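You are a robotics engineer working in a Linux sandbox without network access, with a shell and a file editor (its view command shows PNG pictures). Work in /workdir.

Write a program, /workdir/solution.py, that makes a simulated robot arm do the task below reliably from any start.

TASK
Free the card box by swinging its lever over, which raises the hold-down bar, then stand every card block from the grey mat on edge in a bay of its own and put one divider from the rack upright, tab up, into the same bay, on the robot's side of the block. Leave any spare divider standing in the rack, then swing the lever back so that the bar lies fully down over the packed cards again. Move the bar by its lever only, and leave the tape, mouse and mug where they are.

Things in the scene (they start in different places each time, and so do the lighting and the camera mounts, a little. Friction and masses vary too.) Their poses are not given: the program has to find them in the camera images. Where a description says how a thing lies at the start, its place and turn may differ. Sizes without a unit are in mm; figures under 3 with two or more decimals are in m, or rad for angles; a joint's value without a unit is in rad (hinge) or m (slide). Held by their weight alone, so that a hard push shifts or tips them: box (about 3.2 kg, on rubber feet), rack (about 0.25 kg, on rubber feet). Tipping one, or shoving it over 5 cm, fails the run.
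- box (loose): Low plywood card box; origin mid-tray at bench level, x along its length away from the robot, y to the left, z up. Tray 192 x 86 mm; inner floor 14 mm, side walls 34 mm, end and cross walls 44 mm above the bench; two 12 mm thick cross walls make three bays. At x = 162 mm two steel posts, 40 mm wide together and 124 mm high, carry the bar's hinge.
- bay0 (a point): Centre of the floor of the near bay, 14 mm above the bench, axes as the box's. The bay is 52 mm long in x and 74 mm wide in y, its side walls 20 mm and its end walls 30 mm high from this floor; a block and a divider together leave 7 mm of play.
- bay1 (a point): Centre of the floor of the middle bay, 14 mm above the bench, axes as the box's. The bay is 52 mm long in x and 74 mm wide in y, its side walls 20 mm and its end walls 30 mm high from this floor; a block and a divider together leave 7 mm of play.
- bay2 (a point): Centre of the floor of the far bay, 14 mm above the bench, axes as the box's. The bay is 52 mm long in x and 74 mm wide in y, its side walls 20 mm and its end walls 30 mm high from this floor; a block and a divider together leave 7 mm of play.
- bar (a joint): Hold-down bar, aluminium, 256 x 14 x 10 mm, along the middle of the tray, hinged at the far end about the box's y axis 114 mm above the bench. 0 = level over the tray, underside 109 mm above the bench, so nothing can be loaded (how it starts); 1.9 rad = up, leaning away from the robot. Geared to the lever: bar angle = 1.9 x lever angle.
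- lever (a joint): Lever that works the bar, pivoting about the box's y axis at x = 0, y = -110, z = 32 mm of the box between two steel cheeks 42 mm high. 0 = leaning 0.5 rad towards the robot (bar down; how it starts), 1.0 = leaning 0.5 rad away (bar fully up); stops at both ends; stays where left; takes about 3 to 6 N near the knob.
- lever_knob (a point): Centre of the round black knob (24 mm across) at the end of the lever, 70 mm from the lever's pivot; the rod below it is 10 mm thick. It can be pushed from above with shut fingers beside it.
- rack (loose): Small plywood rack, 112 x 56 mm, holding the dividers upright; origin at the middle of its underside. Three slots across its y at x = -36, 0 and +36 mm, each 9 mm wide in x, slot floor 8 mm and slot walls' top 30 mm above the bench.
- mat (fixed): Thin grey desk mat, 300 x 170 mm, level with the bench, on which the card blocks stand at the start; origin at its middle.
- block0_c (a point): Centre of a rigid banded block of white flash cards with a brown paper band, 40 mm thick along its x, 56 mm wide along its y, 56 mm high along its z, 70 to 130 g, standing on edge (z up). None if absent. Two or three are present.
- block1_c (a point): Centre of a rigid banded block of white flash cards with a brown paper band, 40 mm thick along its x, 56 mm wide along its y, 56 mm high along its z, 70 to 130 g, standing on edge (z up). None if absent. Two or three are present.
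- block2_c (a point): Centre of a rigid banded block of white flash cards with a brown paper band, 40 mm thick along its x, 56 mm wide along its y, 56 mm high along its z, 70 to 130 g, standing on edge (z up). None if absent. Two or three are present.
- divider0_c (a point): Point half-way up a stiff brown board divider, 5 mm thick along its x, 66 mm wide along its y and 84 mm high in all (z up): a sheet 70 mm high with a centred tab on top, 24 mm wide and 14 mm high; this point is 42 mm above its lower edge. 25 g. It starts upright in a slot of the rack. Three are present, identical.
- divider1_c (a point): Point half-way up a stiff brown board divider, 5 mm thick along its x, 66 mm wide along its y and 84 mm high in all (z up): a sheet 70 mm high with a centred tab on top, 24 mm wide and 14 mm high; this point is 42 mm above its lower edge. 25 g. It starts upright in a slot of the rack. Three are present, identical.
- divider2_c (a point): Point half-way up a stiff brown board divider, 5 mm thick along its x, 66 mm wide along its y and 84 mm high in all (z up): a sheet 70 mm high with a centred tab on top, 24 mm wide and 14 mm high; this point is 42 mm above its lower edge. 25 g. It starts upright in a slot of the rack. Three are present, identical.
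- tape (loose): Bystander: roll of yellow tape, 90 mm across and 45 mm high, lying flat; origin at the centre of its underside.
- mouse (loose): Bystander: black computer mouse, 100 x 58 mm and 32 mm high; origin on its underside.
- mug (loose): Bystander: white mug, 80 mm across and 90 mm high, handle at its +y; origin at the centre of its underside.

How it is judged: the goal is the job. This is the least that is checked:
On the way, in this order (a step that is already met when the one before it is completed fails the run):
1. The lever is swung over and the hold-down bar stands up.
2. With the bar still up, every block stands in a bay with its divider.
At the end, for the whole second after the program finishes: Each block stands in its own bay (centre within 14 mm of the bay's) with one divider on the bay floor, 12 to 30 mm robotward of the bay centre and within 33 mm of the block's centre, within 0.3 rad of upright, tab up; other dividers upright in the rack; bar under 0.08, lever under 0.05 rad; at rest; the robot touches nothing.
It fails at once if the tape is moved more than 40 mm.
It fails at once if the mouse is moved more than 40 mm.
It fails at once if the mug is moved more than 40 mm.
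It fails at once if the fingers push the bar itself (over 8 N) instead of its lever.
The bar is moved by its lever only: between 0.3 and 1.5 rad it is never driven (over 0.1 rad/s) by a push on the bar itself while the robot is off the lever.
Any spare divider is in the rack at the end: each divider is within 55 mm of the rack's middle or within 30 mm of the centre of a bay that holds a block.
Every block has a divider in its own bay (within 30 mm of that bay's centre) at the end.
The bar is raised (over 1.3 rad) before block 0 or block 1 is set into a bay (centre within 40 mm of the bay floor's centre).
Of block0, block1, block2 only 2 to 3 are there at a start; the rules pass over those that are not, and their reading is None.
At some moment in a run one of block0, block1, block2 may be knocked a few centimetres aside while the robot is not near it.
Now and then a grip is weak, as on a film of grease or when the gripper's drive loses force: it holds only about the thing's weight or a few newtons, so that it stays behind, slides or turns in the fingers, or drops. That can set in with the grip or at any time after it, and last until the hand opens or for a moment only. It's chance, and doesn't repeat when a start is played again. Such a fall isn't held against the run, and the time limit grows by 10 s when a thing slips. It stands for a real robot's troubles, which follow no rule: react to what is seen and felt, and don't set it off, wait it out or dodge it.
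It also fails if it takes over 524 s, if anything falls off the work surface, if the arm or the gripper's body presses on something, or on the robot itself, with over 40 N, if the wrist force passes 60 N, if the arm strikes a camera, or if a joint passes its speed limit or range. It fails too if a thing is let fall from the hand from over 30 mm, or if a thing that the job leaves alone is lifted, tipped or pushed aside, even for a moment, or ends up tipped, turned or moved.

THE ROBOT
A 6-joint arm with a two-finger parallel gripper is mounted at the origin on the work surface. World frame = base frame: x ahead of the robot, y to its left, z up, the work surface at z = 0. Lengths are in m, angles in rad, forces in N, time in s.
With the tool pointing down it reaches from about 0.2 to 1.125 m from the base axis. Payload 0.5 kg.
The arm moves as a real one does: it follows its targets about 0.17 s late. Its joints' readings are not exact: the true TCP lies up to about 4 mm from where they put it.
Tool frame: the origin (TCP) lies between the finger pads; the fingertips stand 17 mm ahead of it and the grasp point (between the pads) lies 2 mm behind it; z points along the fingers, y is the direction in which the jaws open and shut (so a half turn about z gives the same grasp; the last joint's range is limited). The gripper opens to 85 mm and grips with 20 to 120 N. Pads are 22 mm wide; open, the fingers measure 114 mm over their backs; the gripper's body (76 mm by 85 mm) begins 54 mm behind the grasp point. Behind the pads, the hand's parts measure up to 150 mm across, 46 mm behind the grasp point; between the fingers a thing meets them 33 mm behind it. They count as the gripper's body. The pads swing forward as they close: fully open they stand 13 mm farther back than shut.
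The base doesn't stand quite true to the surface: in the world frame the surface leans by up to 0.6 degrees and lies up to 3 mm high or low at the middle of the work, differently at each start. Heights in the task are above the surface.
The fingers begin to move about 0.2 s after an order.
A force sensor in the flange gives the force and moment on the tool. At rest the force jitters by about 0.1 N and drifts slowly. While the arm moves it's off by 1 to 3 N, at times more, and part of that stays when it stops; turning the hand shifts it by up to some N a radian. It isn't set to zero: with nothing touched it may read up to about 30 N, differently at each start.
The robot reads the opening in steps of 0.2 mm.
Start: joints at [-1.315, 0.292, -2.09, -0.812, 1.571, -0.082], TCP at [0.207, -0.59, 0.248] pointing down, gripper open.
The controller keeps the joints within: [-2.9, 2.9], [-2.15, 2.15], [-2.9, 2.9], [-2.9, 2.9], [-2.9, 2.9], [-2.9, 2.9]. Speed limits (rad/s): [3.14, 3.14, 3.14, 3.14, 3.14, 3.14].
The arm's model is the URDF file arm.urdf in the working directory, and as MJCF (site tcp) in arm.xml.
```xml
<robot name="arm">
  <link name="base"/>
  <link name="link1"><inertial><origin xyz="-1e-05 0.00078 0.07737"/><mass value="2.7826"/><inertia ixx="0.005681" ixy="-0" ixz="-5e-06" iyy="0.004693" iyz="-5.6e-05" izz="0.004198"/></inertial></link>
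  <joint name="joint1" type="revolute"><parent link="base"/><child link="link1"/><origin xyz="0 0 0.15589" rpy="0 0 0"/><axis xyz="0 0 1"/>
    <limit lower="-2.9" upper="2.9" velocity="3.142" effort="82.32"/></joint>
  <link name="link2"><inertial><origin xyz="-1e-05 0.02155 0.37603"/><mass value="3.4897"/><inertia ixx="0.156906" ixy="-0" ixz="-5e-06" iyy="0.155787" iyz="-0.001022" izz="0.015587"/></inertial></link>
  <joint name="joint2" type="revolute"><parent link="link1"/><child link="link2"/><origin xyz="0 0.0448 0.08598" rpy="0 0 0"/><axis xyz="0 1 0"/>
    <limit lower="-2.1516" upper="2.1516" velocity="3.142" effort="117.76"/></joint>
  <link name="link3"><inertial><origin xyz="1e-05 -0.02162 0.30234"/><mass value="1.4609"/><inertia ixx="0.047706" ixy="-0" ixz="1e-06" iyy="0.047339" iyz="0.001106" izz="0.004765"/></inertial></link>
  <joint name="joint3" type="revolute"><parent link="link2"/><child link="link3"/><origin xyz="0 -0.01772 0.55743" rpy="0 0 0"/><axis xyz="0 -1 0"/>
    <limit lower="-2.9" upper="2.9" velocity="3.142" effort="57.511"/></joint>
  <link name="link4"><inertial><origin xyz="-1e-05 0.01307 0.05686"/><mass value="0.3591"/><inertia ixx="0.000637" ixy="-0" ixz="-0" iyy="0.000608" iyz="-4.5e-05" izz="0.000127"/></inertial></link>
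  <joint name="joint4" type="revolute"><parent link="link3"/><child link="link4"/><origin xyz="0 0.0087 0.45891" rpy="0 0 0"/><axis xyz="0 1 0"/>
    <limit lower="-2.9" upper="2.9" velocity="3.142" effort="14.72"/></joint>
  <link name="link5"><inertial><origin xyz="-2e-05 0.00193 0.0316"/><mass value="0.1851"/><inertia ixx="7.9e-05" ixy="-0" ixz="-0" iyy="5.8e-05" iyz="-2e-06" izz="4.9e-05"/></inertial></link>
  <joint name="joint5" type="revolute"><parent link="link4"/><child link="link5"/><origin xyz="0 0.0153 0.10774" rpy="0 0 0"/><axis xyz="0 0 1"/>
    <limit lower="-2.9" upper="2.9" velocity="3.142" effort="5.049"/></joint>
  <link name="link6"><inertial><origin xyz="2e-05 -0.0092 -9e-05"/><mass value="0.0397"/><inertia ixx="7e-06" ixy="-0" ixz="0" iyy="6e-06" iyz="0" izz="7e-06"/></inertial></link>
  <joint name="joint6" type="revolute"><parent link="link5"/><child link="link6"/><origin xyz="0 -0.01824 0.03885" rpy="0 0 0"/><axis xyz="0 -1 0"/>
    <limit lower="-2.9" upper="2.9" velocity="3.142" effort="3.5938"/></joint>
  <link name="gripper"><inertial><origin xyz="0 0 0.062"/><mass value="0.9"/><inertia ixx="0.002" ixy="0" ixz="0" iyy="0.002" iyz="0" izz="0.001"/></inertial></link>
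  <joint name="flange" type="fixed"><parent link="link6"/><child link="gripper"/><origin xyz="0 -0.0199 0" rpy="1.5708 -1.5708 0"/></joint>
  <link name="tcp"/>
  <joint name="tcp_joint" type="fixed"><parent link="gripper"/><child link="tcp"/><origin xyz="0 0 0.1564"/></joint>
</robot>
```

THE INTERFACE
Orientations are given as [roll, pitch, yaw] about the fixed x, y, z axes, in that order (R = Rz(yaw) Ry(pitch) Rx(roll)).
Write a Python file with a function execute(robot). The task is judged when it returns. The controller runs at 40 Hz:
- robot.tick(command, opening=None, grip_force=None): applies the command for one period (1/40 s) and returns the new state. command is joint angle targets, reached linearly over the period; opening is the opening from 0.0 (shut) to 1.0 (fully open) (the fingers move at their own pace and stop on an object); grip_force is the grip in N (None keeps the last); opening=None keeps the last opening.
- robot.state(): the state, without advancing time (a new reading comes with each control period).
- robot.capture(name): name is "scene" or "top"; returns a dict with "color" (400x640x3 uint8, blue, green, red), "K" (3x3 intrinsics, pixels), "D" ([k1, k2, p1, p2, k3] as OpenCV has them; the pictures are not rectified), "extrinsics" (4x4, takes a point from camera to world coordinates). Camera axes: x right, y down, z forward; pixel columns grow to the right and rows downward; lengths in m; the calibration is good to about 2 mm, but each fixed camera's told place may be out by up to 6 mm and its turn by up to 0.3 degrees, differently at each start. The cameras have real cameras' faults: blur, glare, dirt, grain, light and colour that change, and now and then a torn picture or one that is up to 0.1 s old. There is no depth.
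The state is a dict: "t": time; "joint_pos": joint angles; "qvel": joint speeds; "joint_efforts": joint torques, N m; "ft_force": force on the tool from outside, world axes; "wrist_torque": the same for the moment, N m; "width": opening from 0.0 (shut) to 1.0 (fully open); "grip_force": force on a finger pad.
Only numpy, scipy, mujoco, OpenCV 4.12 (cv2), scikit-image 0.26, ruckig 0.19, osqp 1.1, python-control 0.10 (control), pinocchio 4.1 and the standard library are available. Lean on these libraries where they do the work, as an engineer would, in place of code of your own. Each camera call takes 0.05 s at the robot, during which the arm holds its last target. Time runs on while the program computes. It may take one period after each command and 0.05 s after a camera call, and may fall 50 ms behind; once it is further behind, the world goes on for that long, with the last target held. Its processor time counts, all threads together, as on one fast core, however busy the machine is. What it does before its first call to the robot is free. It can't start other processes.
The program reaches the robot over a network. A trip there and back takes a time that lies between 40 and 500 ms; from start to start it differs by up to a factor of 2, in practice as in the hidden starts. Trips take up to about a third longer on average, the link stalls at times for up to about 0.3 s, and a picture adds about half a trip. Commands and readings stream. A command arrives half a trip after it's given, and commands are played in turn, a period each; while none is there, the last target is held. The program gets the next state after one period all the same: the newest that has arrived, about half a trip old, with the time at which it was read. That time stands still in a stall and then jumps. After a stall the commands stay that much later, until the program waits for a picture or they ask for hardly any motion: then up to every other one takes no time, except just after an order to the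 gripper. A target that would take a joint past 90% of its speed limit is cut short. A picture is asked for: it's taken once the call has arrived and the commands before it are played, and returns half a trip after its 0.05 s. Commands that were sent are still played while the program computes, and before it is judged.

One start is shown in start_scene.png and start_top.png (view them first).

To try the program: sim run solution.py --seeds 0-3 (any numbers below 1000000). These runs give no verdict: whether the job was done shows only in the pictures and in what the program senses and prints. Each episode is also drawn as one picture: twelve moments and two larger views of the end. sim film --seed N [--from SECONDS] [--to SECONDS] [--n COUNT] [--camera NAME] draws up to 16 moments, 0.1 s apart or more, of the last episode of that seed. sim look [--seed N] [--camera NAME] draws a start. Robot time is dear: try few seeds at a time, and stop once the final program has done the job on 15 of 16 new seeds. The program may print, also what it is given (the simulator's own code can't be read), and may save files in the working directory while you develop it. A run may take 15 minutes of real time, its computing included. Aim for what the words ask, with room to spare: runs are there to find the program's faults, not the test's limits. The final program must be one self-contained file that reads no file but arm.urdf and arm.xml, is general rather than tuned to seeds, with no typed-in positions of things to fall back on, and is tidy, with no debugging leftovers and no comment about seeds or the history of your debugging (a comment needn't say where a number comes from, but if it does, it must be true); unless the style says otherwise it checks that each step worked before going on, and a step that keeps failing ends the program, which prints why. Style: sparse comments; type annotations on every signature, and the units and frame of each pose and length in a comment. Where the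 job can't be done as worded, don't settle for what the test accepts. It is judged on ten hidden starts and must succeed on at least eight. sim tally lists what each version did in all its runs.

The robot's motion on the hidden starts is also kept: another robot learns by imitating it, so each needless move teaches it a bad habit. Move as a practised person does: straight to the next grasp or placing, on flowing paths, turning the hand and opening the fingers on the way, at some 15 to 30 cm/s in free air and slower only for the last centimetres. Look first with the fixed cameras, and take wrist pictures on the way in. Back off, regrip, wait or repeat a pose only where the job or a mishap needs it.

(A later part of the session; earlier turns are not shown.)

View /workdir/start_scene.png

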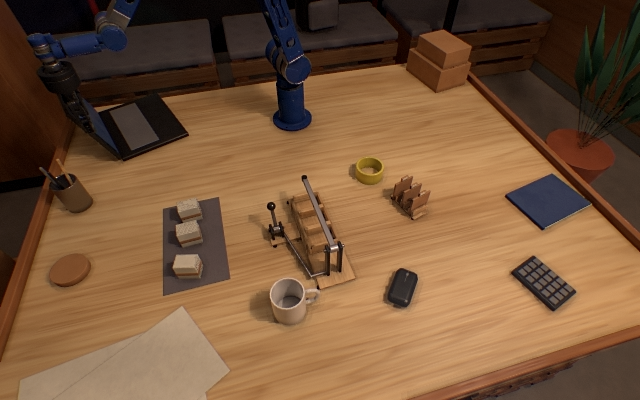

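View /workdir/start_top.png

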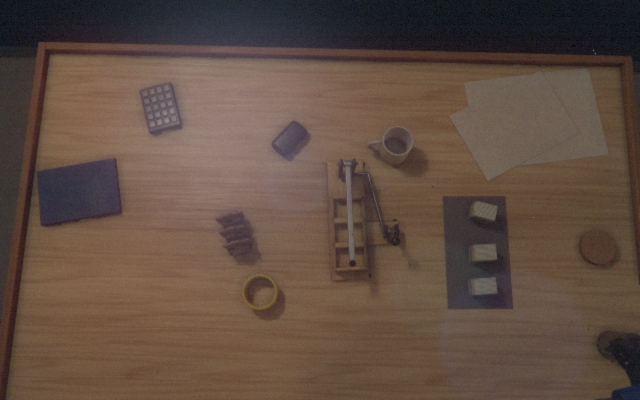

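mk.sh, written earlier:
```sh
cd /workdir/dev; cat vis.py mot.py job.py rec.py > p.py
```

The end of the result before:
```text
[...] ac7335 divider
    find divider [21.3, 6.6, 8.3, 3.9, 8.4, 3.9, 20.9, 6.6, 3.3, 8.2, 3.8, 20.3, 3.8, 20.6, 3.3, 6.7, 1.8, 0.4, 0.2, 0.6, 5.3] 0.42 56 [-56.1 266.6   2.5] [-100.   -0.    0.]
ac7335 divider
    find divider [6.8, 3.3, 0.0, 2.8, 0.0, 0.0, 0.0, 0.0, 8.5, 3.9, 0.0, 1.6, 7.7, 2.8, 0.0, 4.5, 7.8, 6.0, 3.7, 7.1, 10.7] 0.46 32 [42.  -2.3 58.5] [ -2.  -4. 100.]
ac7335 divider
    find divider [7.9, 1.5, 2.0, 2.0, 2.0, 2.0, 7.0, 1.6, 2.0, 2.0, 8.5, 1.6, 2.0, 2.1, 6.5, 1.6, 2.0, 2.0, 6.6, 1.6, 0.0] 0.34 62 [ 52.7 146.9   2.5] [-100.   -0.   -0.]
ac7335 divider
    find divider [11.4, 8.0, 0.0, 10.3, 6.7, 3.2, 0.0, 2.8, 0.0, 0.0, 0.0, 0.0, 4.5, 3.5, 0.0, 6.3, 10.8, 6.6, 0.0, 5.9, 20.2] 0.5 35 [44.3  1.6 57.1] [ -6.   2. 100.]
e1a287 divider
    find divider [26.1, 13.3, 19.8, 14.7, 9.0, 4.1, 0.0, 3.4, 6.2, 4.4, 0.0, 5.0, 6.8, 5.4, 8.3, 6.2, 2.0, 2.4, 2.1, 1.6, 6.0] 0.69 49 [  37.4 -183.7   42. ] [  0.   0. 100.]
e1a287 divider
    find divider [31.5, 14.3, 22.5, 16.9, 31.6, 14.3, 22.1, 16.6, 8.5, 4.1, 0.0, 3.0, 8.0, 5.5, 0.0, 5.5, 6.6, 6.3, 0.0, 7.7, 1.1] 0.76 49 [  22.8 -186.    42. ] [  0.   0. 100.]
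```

```bash
cd /workdir/dev; cat > e.py <<'E'
from ed import F
j=F('job.py')
j.sub("if f.score > 0.54 * blocks[0].score]","if f.score * f.cover > 0.46 * blocks[0].score]")
j.sub("if seen.quality < 0.42 or distance(seen.frame","if seen.quality < 0.42 or seen.cover < 0.72 or distance(seen.frame")
j.save()
E
python e.py; sh mk.sh; cd ..; sim run dev/grab.py --seeds 232-279 | grep " id " >> dev/ids2.txt; cd dev; sed -i 's/S=starts(); res/S=starts()[54:]; res/; s/res\[16:36\]/res[:24]/; s/res\[36:\]/res[24:]/' t25.py; OMP_NUM_THREADS=1 python t25.py | cut -c1-250
```

View /tmp/m.png

View /tmp/m2.png

View /tmp/m3.png

```text
232 True [] [72, 30, 77, 84] ([0.75, 0.55, 1.02, 1.03, 0.65], [(1.0, 0.97), (0.93, 0.99)]) 2 4.6 [0.59 0.21] -0.33
233 True [] [72, 33, 76, 85] ([0.5, 0.52, 1.13, 1.2, 0.37], [(1.0, 1.0), (0.97, 0.99)]) 2 4.2 [0.52 0.35] -0.05
234 True [] [72, 33, 75, 85] ([0.71, 0.61, 0.97, 1.21, 0.45], [(1.0, 0.95), (0.9, 0.92)]) 2 4.5 [ 0.4  -0.29] -0.30
235 True [] [78, 33, 75, 86] ([0.67, 0.68, 0.8, 1.11, 0.55], [(1.0, 0.92), (0.99, 0.97)]) 2 4.9 [ 0.57 -0.36] -0.04
236 True [] [77, 33, 78, 83] ([0.41, 0.72, 0.51, 0.85, 0.3], [(1.0, 0.97), (1.0, 0.96)]) 2 4.2 [0.53 0.21] -0.12
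237 True [] [78, 35, 77, 84] ([0.53, 0.68, 0.9, 1.1, 0.42], [(1.0, 1.0), (0.86, 0.97), (0.85, 1.0)]) 3 5.5 [0.61 0.32] -0.33
238 True [] [74, 32, 88, 84] ([0.44, 0.67, 0.84, 1.16, 0.27], [(1.0, 1.0), (0.93, 0.96)]) 2 4.9 [0.55 0.31] -0.18
239 True [('PLAN', True, array([-58.,   0.,  42.]), False, np.False_, 0.39, 0.39, 0.068, array([-1.21, -0.  , 20.91]))] [74, 29, 78, 84] ([0.5, 0.63, 0.85, 1.09, 0.42], [(1.0, 0.99), (0.94, 0.98), (0.24, 0.69)]) 2 4.5 [0.53 0.33] -0.36
240 True [] [78, 33, 74, 85] ([0.53, 0.59, 0.93, 1.17, 0.43], [(1.0, 0.99), (0.91, 0.97)]) 2 5.6 [0.52 0.29] 0.07
241 True [] [74, 34, 79, 85] ([0.48, 0.63, 0.91, 0.98, 0.61], [(1.0, 0.98), (0.98, 0.98), (0.95, 0.95), (0.28, 0.71)]) 3 4.9 [ 0.48 -0.28] -0.10
242 True [] [77, 31, 75, 88] ([0.5, 0.54, 1.13, 1.08, 0.36], [(1.0, 1.0), (0.89, 1.0)]) 2 4.2 [0.56 0.21] -0.14
243 True [] [74, 30, 75, 84] ([0.59, 0.66, 0.93, 1.24, 0.59], [(1.0, 0.95), (0.88, 0.91), (0.87, 0.96)]) 3 5.0 [0.46 0.43] 0.27
244 True [] [76, 28, 77, 87] ([0.41, 0.59, 0.62, 1.1, 0.46], [(1.0, 0.93), (0.92, 0.88), (0.83, 0.93)]) 3 4.6 [ 0.45 -0.29] -0.17
245 True [('PLAN', True, array([-58.,   0.,  42.]), False, np.False_, 0.0, 0.0, 0.068, array([-0.  ,  0.  , 21.15]))] [76, 33, 78, 84] ([0.52, 0.42, 1.14, 1.22, 0.5], [(1.0, 0.99), (0.86, 0.99), (0.84, 0.97)]) 3 3.5 [0.56 0.26] -0.17
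246 True [] [79, 30, 78, 86] ([0.5, 0.44, 0.86, 0.84, 0.63], [(1.0, 0.92), (0.96, 0.96), (0.88, 0.95)]) 3 3.9 [ 0.47 -0.36] 0.14
247 True [] [71, 30, 85, 80] ([0.5, 0.56, 1.07, 0.85, 0.22], [(1.0, 0.99), (0.93, 0.96), (0.92, 0.99)]) 3 4.9 [0.58 0.33] 0.22
248 True [] [73, 32, 79, 87] ([0.43, 0.58, 0.88, 1.28, 0.39], [(1.0, 0.96), (0.89, 0.98)]) 2 3.4 [0.47 0.37] 0.14
249 True [] [77, 30, 79, 85] ([0.69, 0.61, 1.16, 1.24, 0.59], [(1.0, 0.93), (0.99, 0.96), (0.96, 0.89)]) 3 4.8 [0.46 0.33] -0.14
250 True [] [75, 36, 80, 85] ([0.77, 0.67, 0.95, 1.15, 0.4], [(1.0, 0.95), (0.99, 0.97), (0.64, 0.95)]) 3 5.9 [0.49 0.42] 0.26
251 True [] [72, 33, 76, 85] ([0.63, 0.66, 0.86, 1.09, 0.42], [(1.0, 0.94), (0.97, 1.0), (0.94, 0.94)]) 3 3.8 [ 0.42 -0.3 ] -0.37
252 True [] [72, 31, 78, 87] ([0.65, 0.58, 0.8, 0.92, 0.63], [(1.0, 0.94), (0.99, 0.96), (0.93, 0.95)]) 3 5.1 [ 0.46 -0.21] -0.07
253 True [] [75, 47, 75, 84] ([0.48, 0.66, 0.83, 0.88, 0.48], [(1.0, 0.97), (0.94, 0.98), (0.87, 0.97), (0.23, 0.71)]) 3 3.4 [ 0.52 -0.28] -0.14
254 True [] [73, 32, 78, 85] ([0.65, 0.58, 0.76, 0.97, 0.34], [(1.0, 1.0), (0.88, 1.0), (0.84, 0.99)]) 3 3.1 [0.59 0.27] 0.06
255 True [] [78, 35, 74, 86] ([0.64, 0.67, 0.75, 1.12, 0.57], [(1.0, 0.91), (0.82, 0.93), (0.81, 0.84)]) 3 4.4 [ 0.4  -0.43] -0.10
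256 True [] [78, 35, 79, 84] ([0.52, 0.62, 1.08, 1.25, 0.62], [(1.0, 0.96), (0.96, 1.0), (0.91, 0.98), (0.21, 0.7)]) 3 4.9 [ 0.6  -0.33] 0.40
257 True [] [76, 37, 72, 87] ([0.52, 0.72, 0.79, 0.9, 0.36], [(1.0, 1.0), (0.98, 0.99), (0.33, 0.71)]) 2 4.7 [0.57 0.34] 0.22
258 True [] [73, 32, 76, 85] ([0.84, 0.62, 0.87, 0.93, 0.57], [(1.0, 0.99), (0.72, 0.94)]) 2 4.5 [ 0.45 -0.38] -0.12
259 True [] [82, 37, 72, 87] ([0.6, 0.69, 0.55, 0.93, 0.37], [(1.0, 0.92), (0.97, 0.97)]) 2 4.9 [0.54 0.31] 0.11
260 True [] [79, 31, 75, 87] ([0.47, 0.53, 0.56, 0.81, 0.64], [(1.0, 0.88), (0.93, 0.91)]) 2 4.9 [ 0.43 -0.25] 0.02
261 True [('PLAN', True, array([-58.,  -0.,  42.]), False, np.False_, 0.0, 0.0, 0.068, array([-0.  ,  0.  , 21.15]))] [75, 32, 72, 87] ([0.54, 0.67, 0.47, 1.03, 0.23], [(1.0, 0.95), (0.93, 0.96), (0.85, 0.89), (0.21, 0.74)]) 3 5.0 [0.45 0.27] 0.11
262 True [] [75, 33, 77, 85] ([0.56, 0.49, 0.87, 1.15, 0.37], [(1.0, 0.91), (0.91, 0.92), (0.35, 0.73)]) 2 5.0 [0.44 0.37] 0.27
263 True [] [79, 31, 74, 85] ([0.59, 0.69, 0.75, 1.06, 0.71], [(1.0, 0.95), (0.91, 0.96)]) 2 4.9 [ 0.63 -0.25] -0.03
264 True [] [75, 31, 75, 84] ([0.63, 0.8, 0.81, 1.01, 0.47], [(1.0, 0.95), (0.99, 0.94)]) 2 5.0 [ 0.45 -0.41] 0.12
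265 True [('PLAN', True, array([-58.,  -0.,  42.]), True, np.False_, 0.39, 0.39, 0.058, array([-0.  , -2.29, 23.53]))] [75, 30, 73, 87] ([0.56, 0.51, 0.84, 1.04, 0.5], [(1.0, 0.99), (1.0, 0.97)]) 2 4.9 [0.47 0.36] -0.02
266 True [] [75, 36, 71, 84] ([0.53, 0.77, 0.73, 0.9, 0.34], [(1.0, 0.95), (0.98, 0.95)]) 2 4.7 [0.6  0.29] -0.03
267 True [] [75, 33, 75, 87] ([0.53, 0.52, 0.83, 0.94, 0.55], [(1.0, 0.92), (0.86, 0.91), (0.21, 0.7)]) 2 5.4 [ 0.45 -0.3 ] 0.08
268 True [] [73, 32, 76, 86] ([0.46, 0.58, 0.93, 1.09, 0.47], [(1.0, 0.89), (0.88, 0.94)]) 2 4.8 [ 0.58 -0.32] 0.06
269 True [] [78, 32, 78, 84] ([0.56, 0.7, 0.89, 1.16, 0.45], [(1.0, 1.0), (0.78, 0.98)]) 2 5.0 [0.47 0.34] 0.15
270 True [] [75, 33, 76, 84] ([0.67, 0.65, 0.98, 1.16, 0.78], [(1.0, 0.98), (0.83, 0.96), (0.81, 0.99)]) 3 4.8 [ 0.47 -0.23] 0.04
271 True [] [77, 30, 85, 79] ([0.57, 0.69, 0.54, 0.98, 0.18], [(1.0, 0.99), (0.98, 0.94), (0.9, 0.94)]) 3 4.8 [ 0.46 -0.37] -0.17
272 True [] [73, 35, 75, 84] ([0.58, 0.64, 0.83, 1.16, 0.66], [(1.0, 0.97), (0.94, 0.98)]) 2 4.6 [ 0.54 -0.31] 0.25
273 True [] [71, 33, 84, 76] ([0.61, 0.51, 0.91, 0.72, 0.7], [(1.0, 0.9), (0.95, 0.99), (0.89, 1.0)]) 3 4.7 [ 0.42 -0.2 ] 0.04
274 True [] [72, 36, 72, 84] ([0.47, 0.67, 0.9, 1.18, 0.37], [(1.0, 0.99), (1.0, 1.0), (0.95, 0.98)]) 3 4.8 [0.51 0.22] 0.06
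275 True [] [78, 32, 78, 84] ([0.77, 0.57, 0.86, 0.89, 0.54], [(1.0, 0.95), (0.91, 0.97)]) 2 4.6 [0.5  0.44] -0.04
276 True [] [74, 32, 79, 84] ([0.51, 0.64, 0.95, 1.25, 0.55], [(1.0, 0.98), (0.93, 0.97)]) 2 4.8 [0.62 0.2 ] -0.09
277 True [] [72, 33, 78, 84] ([0.55, 0.73, 0.56, 0.97, 0.41], [(1.0, 0.97), (0.95, 0.95)]) 2 4.7 [0.5 0.3] -0.31
278 True [] [71, 30, 80, 88] ([0.48, 0.71, 1.17, 1.34, 0.39], [(1.0, 1.0), (0.99, 0.99), (0.93, 0.98), (0.35, 0.69)]) 3 5.0 [0.44 0.29] 0.16
279 True [] [74, 39, 78, 84] ([0.68, 0.55, 0.59, 0.63, 0.43], [(1.0, 0.94), (0.93, 0.99), (0.92, 0.92)]) 3 4.9 [ 0.51 -0.36] -0.32
```

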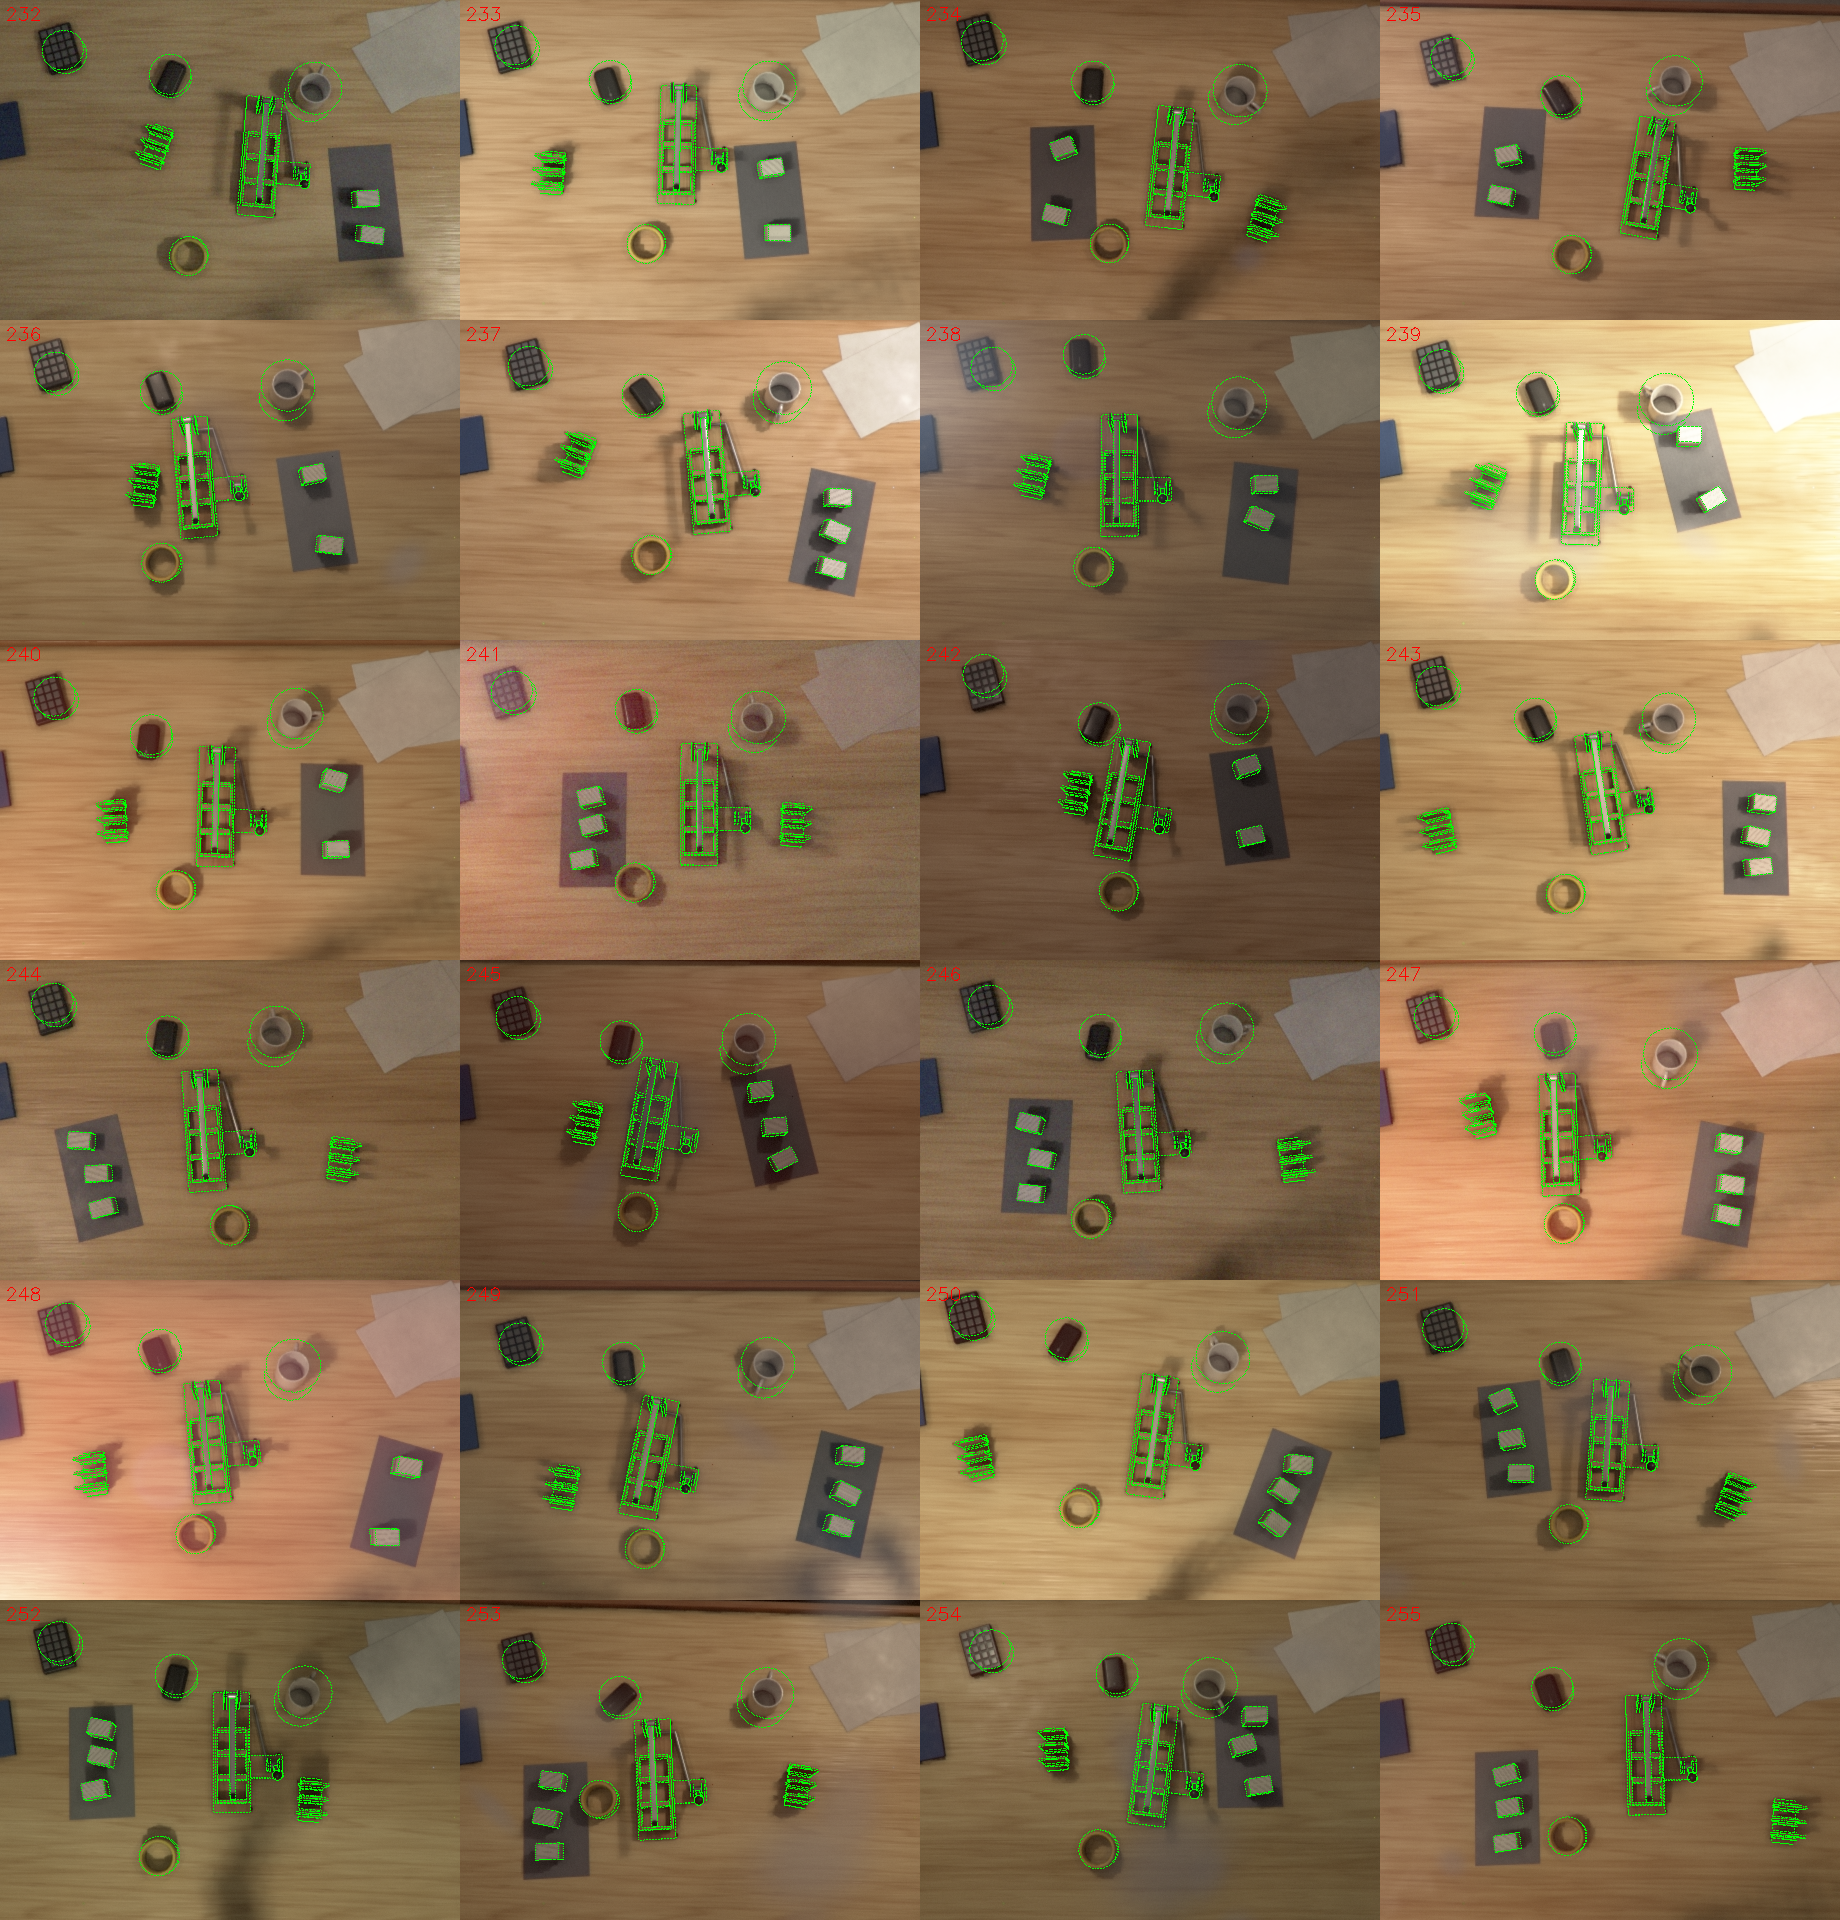

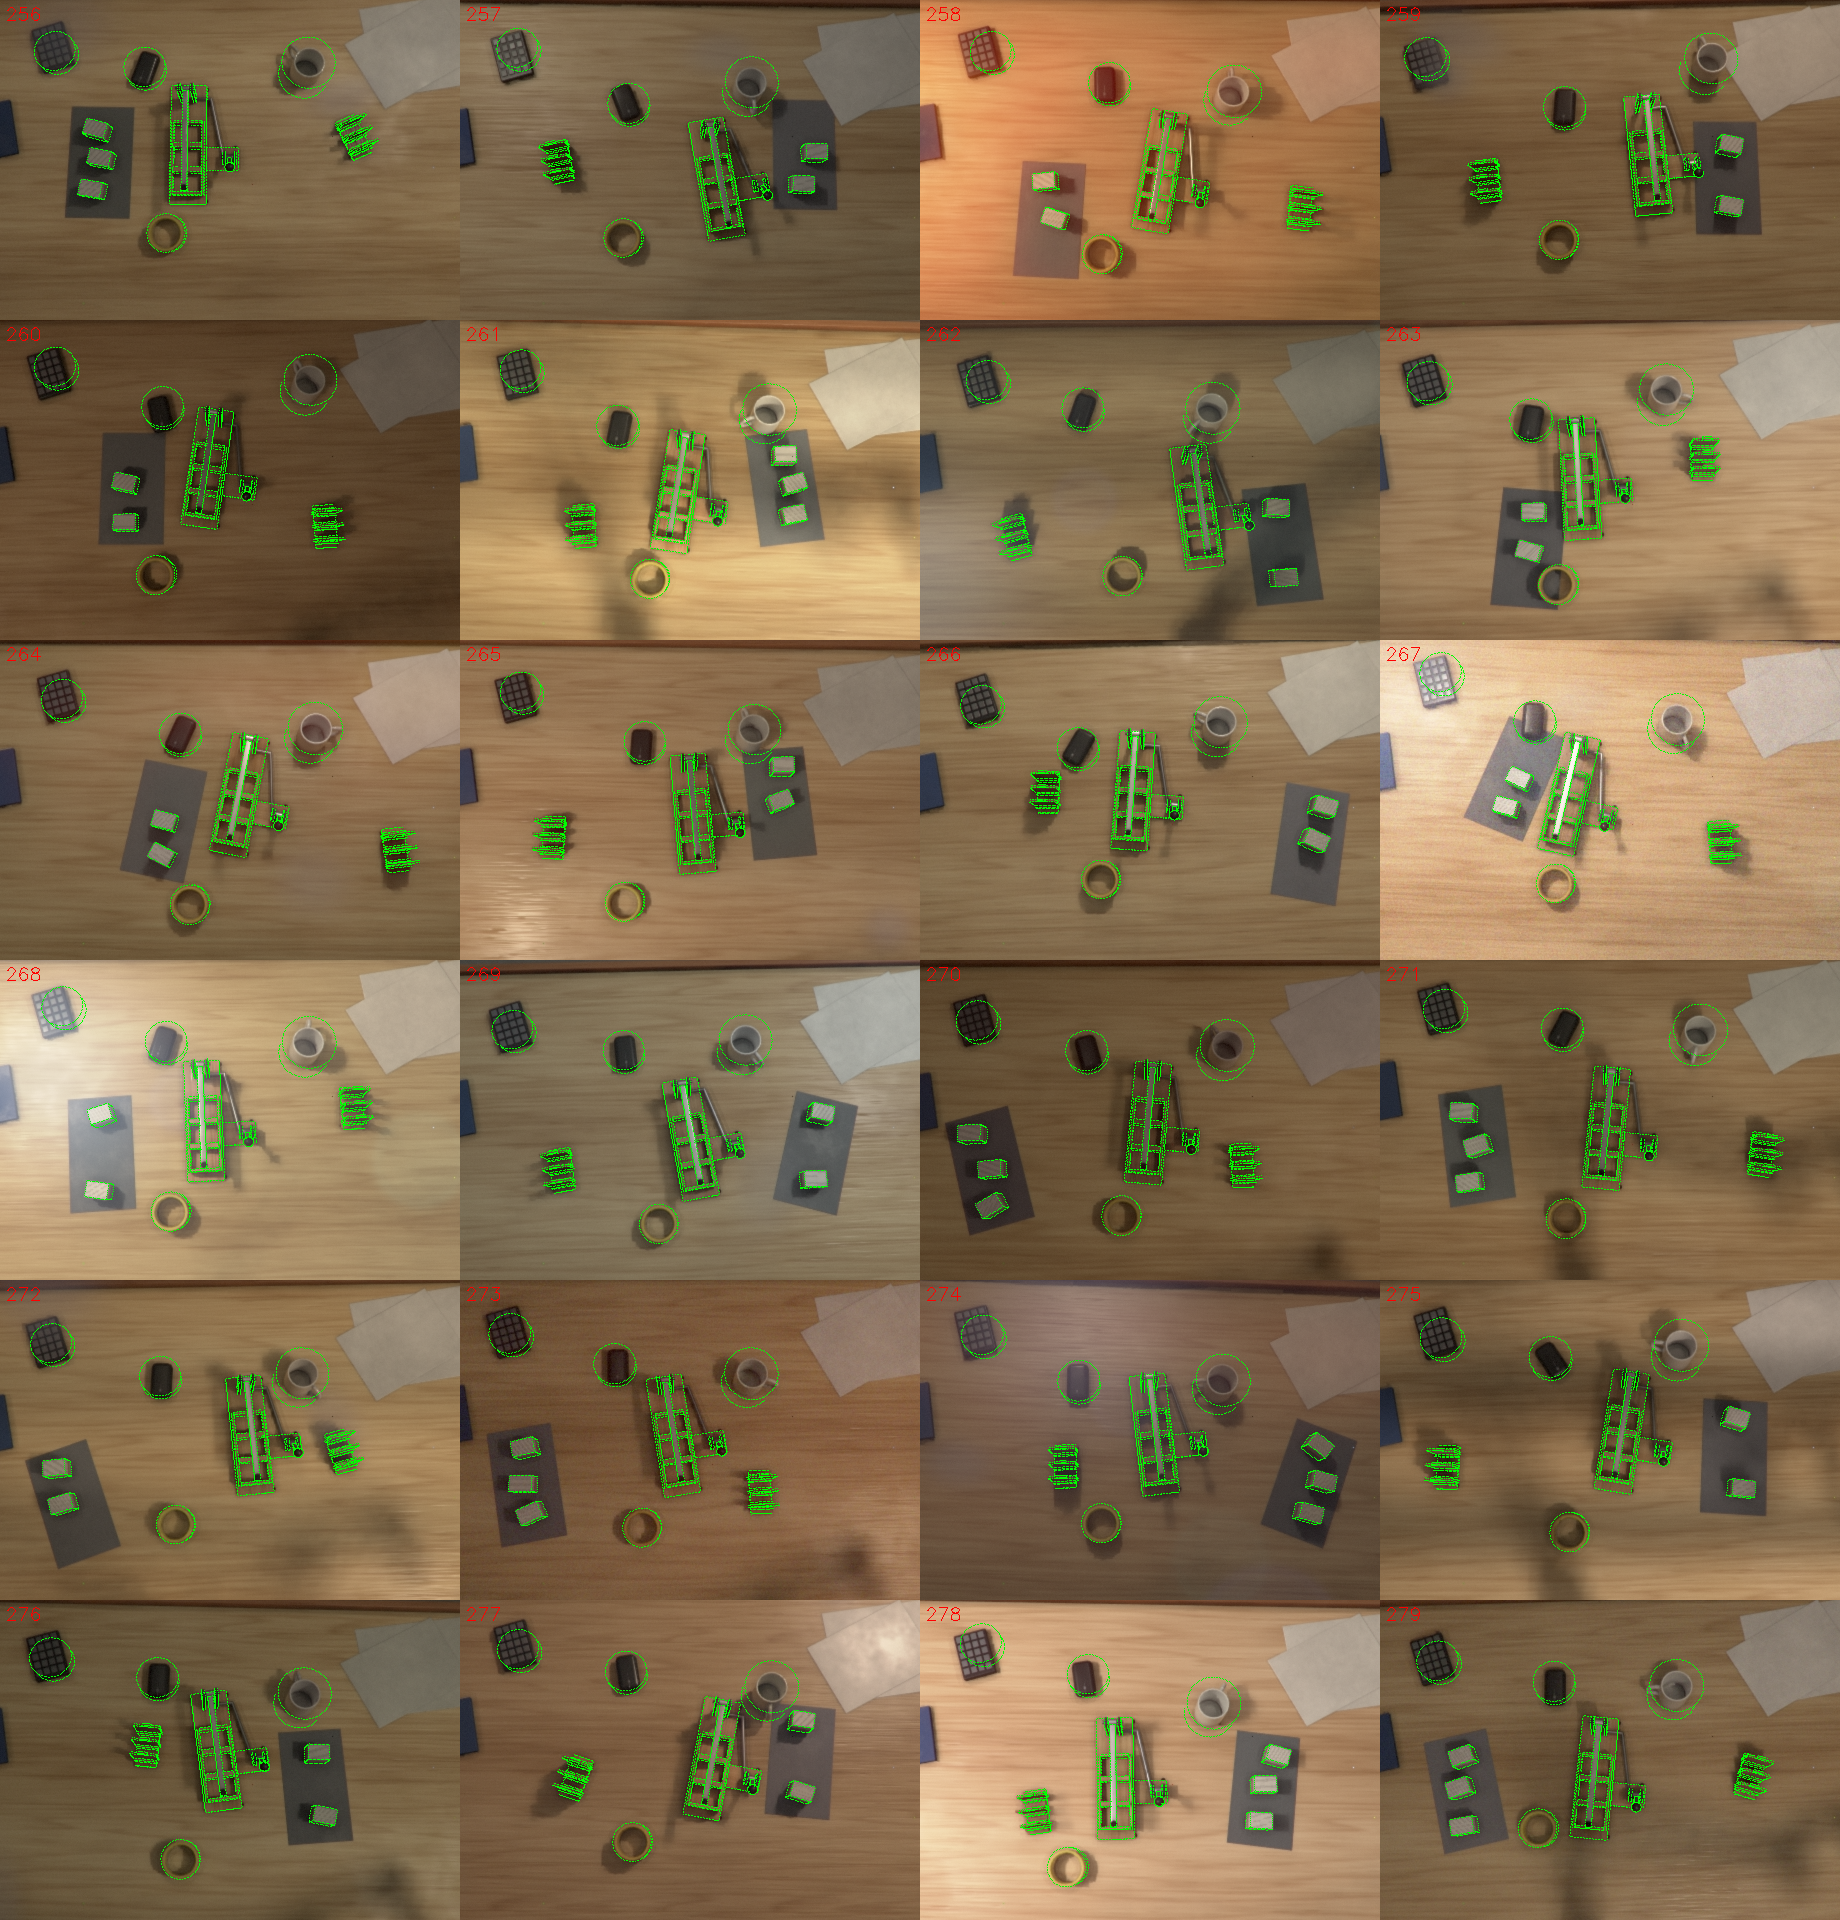

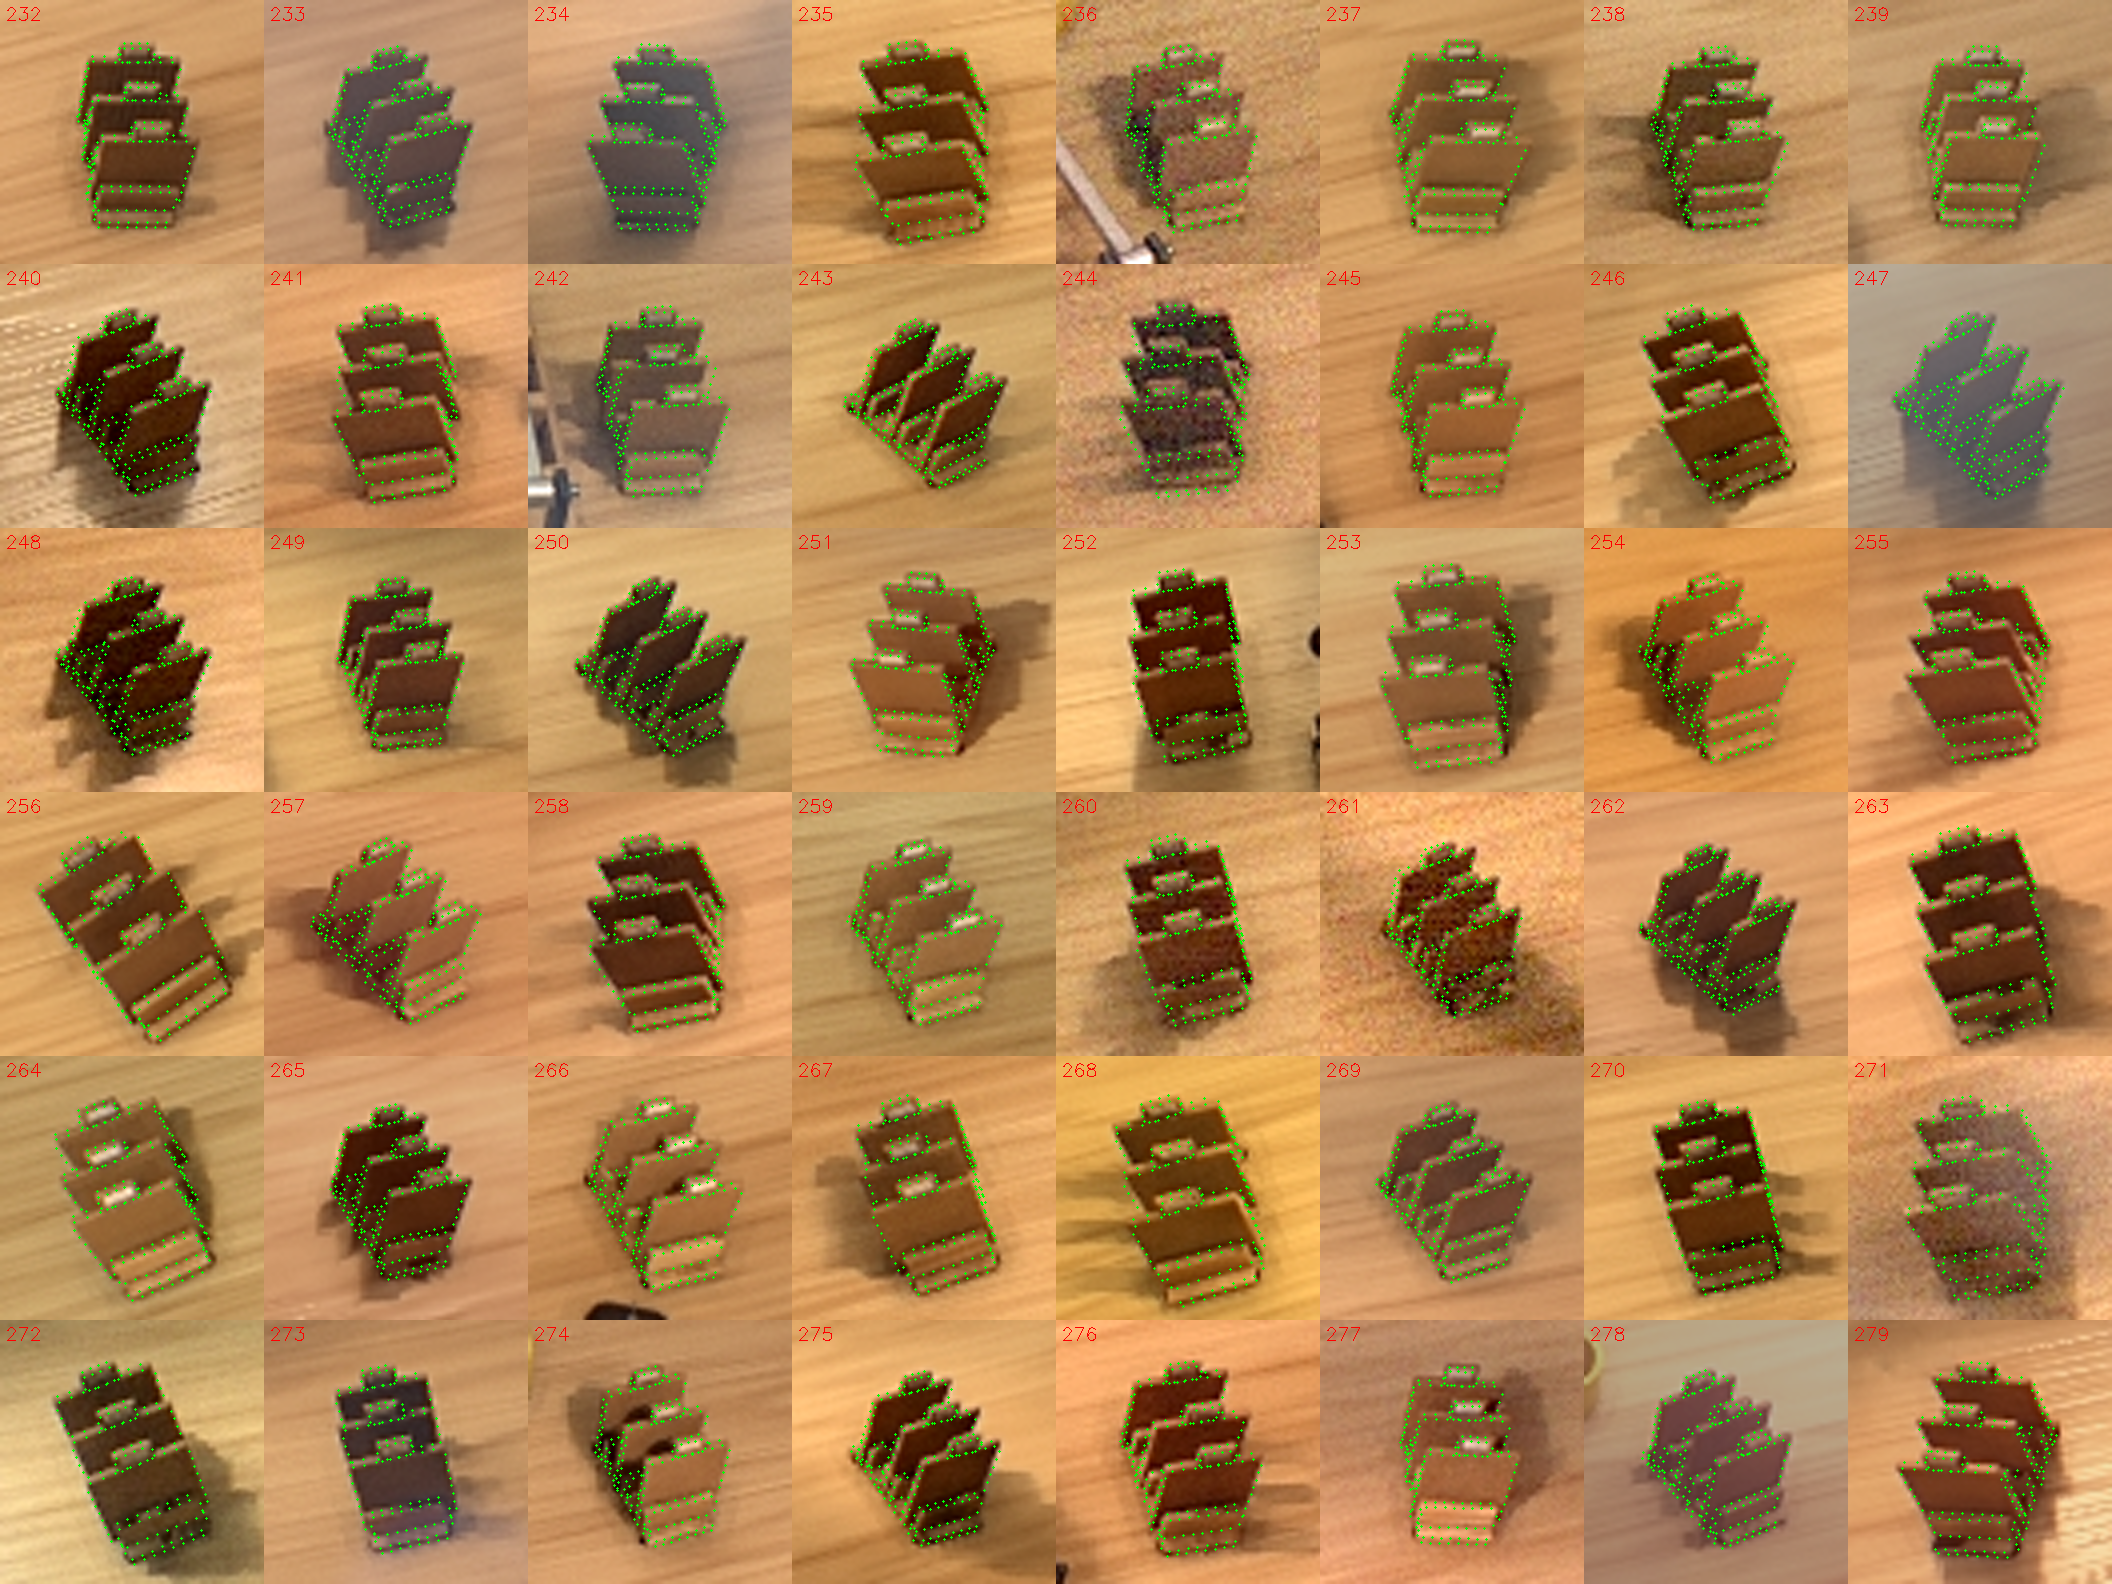

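```bash
cd /workdir/dev; sed -i 's/rack.quality > 0.17/rack.quality > 0.13/' job.py; sh mk.sh; python build.py; cd ..; sim run solution.py --seeds 310-313
```

```text
unused execute
unused annotations
unused __call__
unused __post_init__
1621
seed 310: ran (72.56 s, 2.45 s of it while the program computed)
  peaks (forces smoothed over 0.04 s; joint_speed as a share of its limit): {'wrist_N': 12.73, 'joint_speed': 0.44}
  printed:
    The box is packed and closed.
seed 311: ran (91.69 s, 2.96 s of it while the program computed)
  peaks (forces smoothed over 0.04 s; joint_speed as a share of its limit): {'wrist_N': 13.21, 'joint_speed': 0.53}
  printed:
    The box is packed and closed.
seed 312: ran (95.36 s, 2.99 s of it while the program computed)
  peaks (forces smoothed over 0.04 s; joint_speed as a share of its limit): {'wrist_N': 22.87, 'joint_speed': 0.56}
  printed:
    A block has moved by 3 mm.
    The box is packed and closed.
seed 313: ran (97.04 s, 2.62 s of it while the program computed)
  peaks (forces smoothed over 0.04 s; joint_speed as a share of its limit): {'wrist_N': 12.59, 'joint_speed': 0.52}
  printed:
    The box is packed and closed.
seed 310 drawn, picture: /workdir/pics/film_149_310.png
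seed 311 drawn, picture: /workdir/pics/film_149_311.png
seed 312 drawn, picture: /workdir/pics/film_149_312.png
seed 313 drawn, picture: /workdir/pics/film_149_313.png
4 run
```

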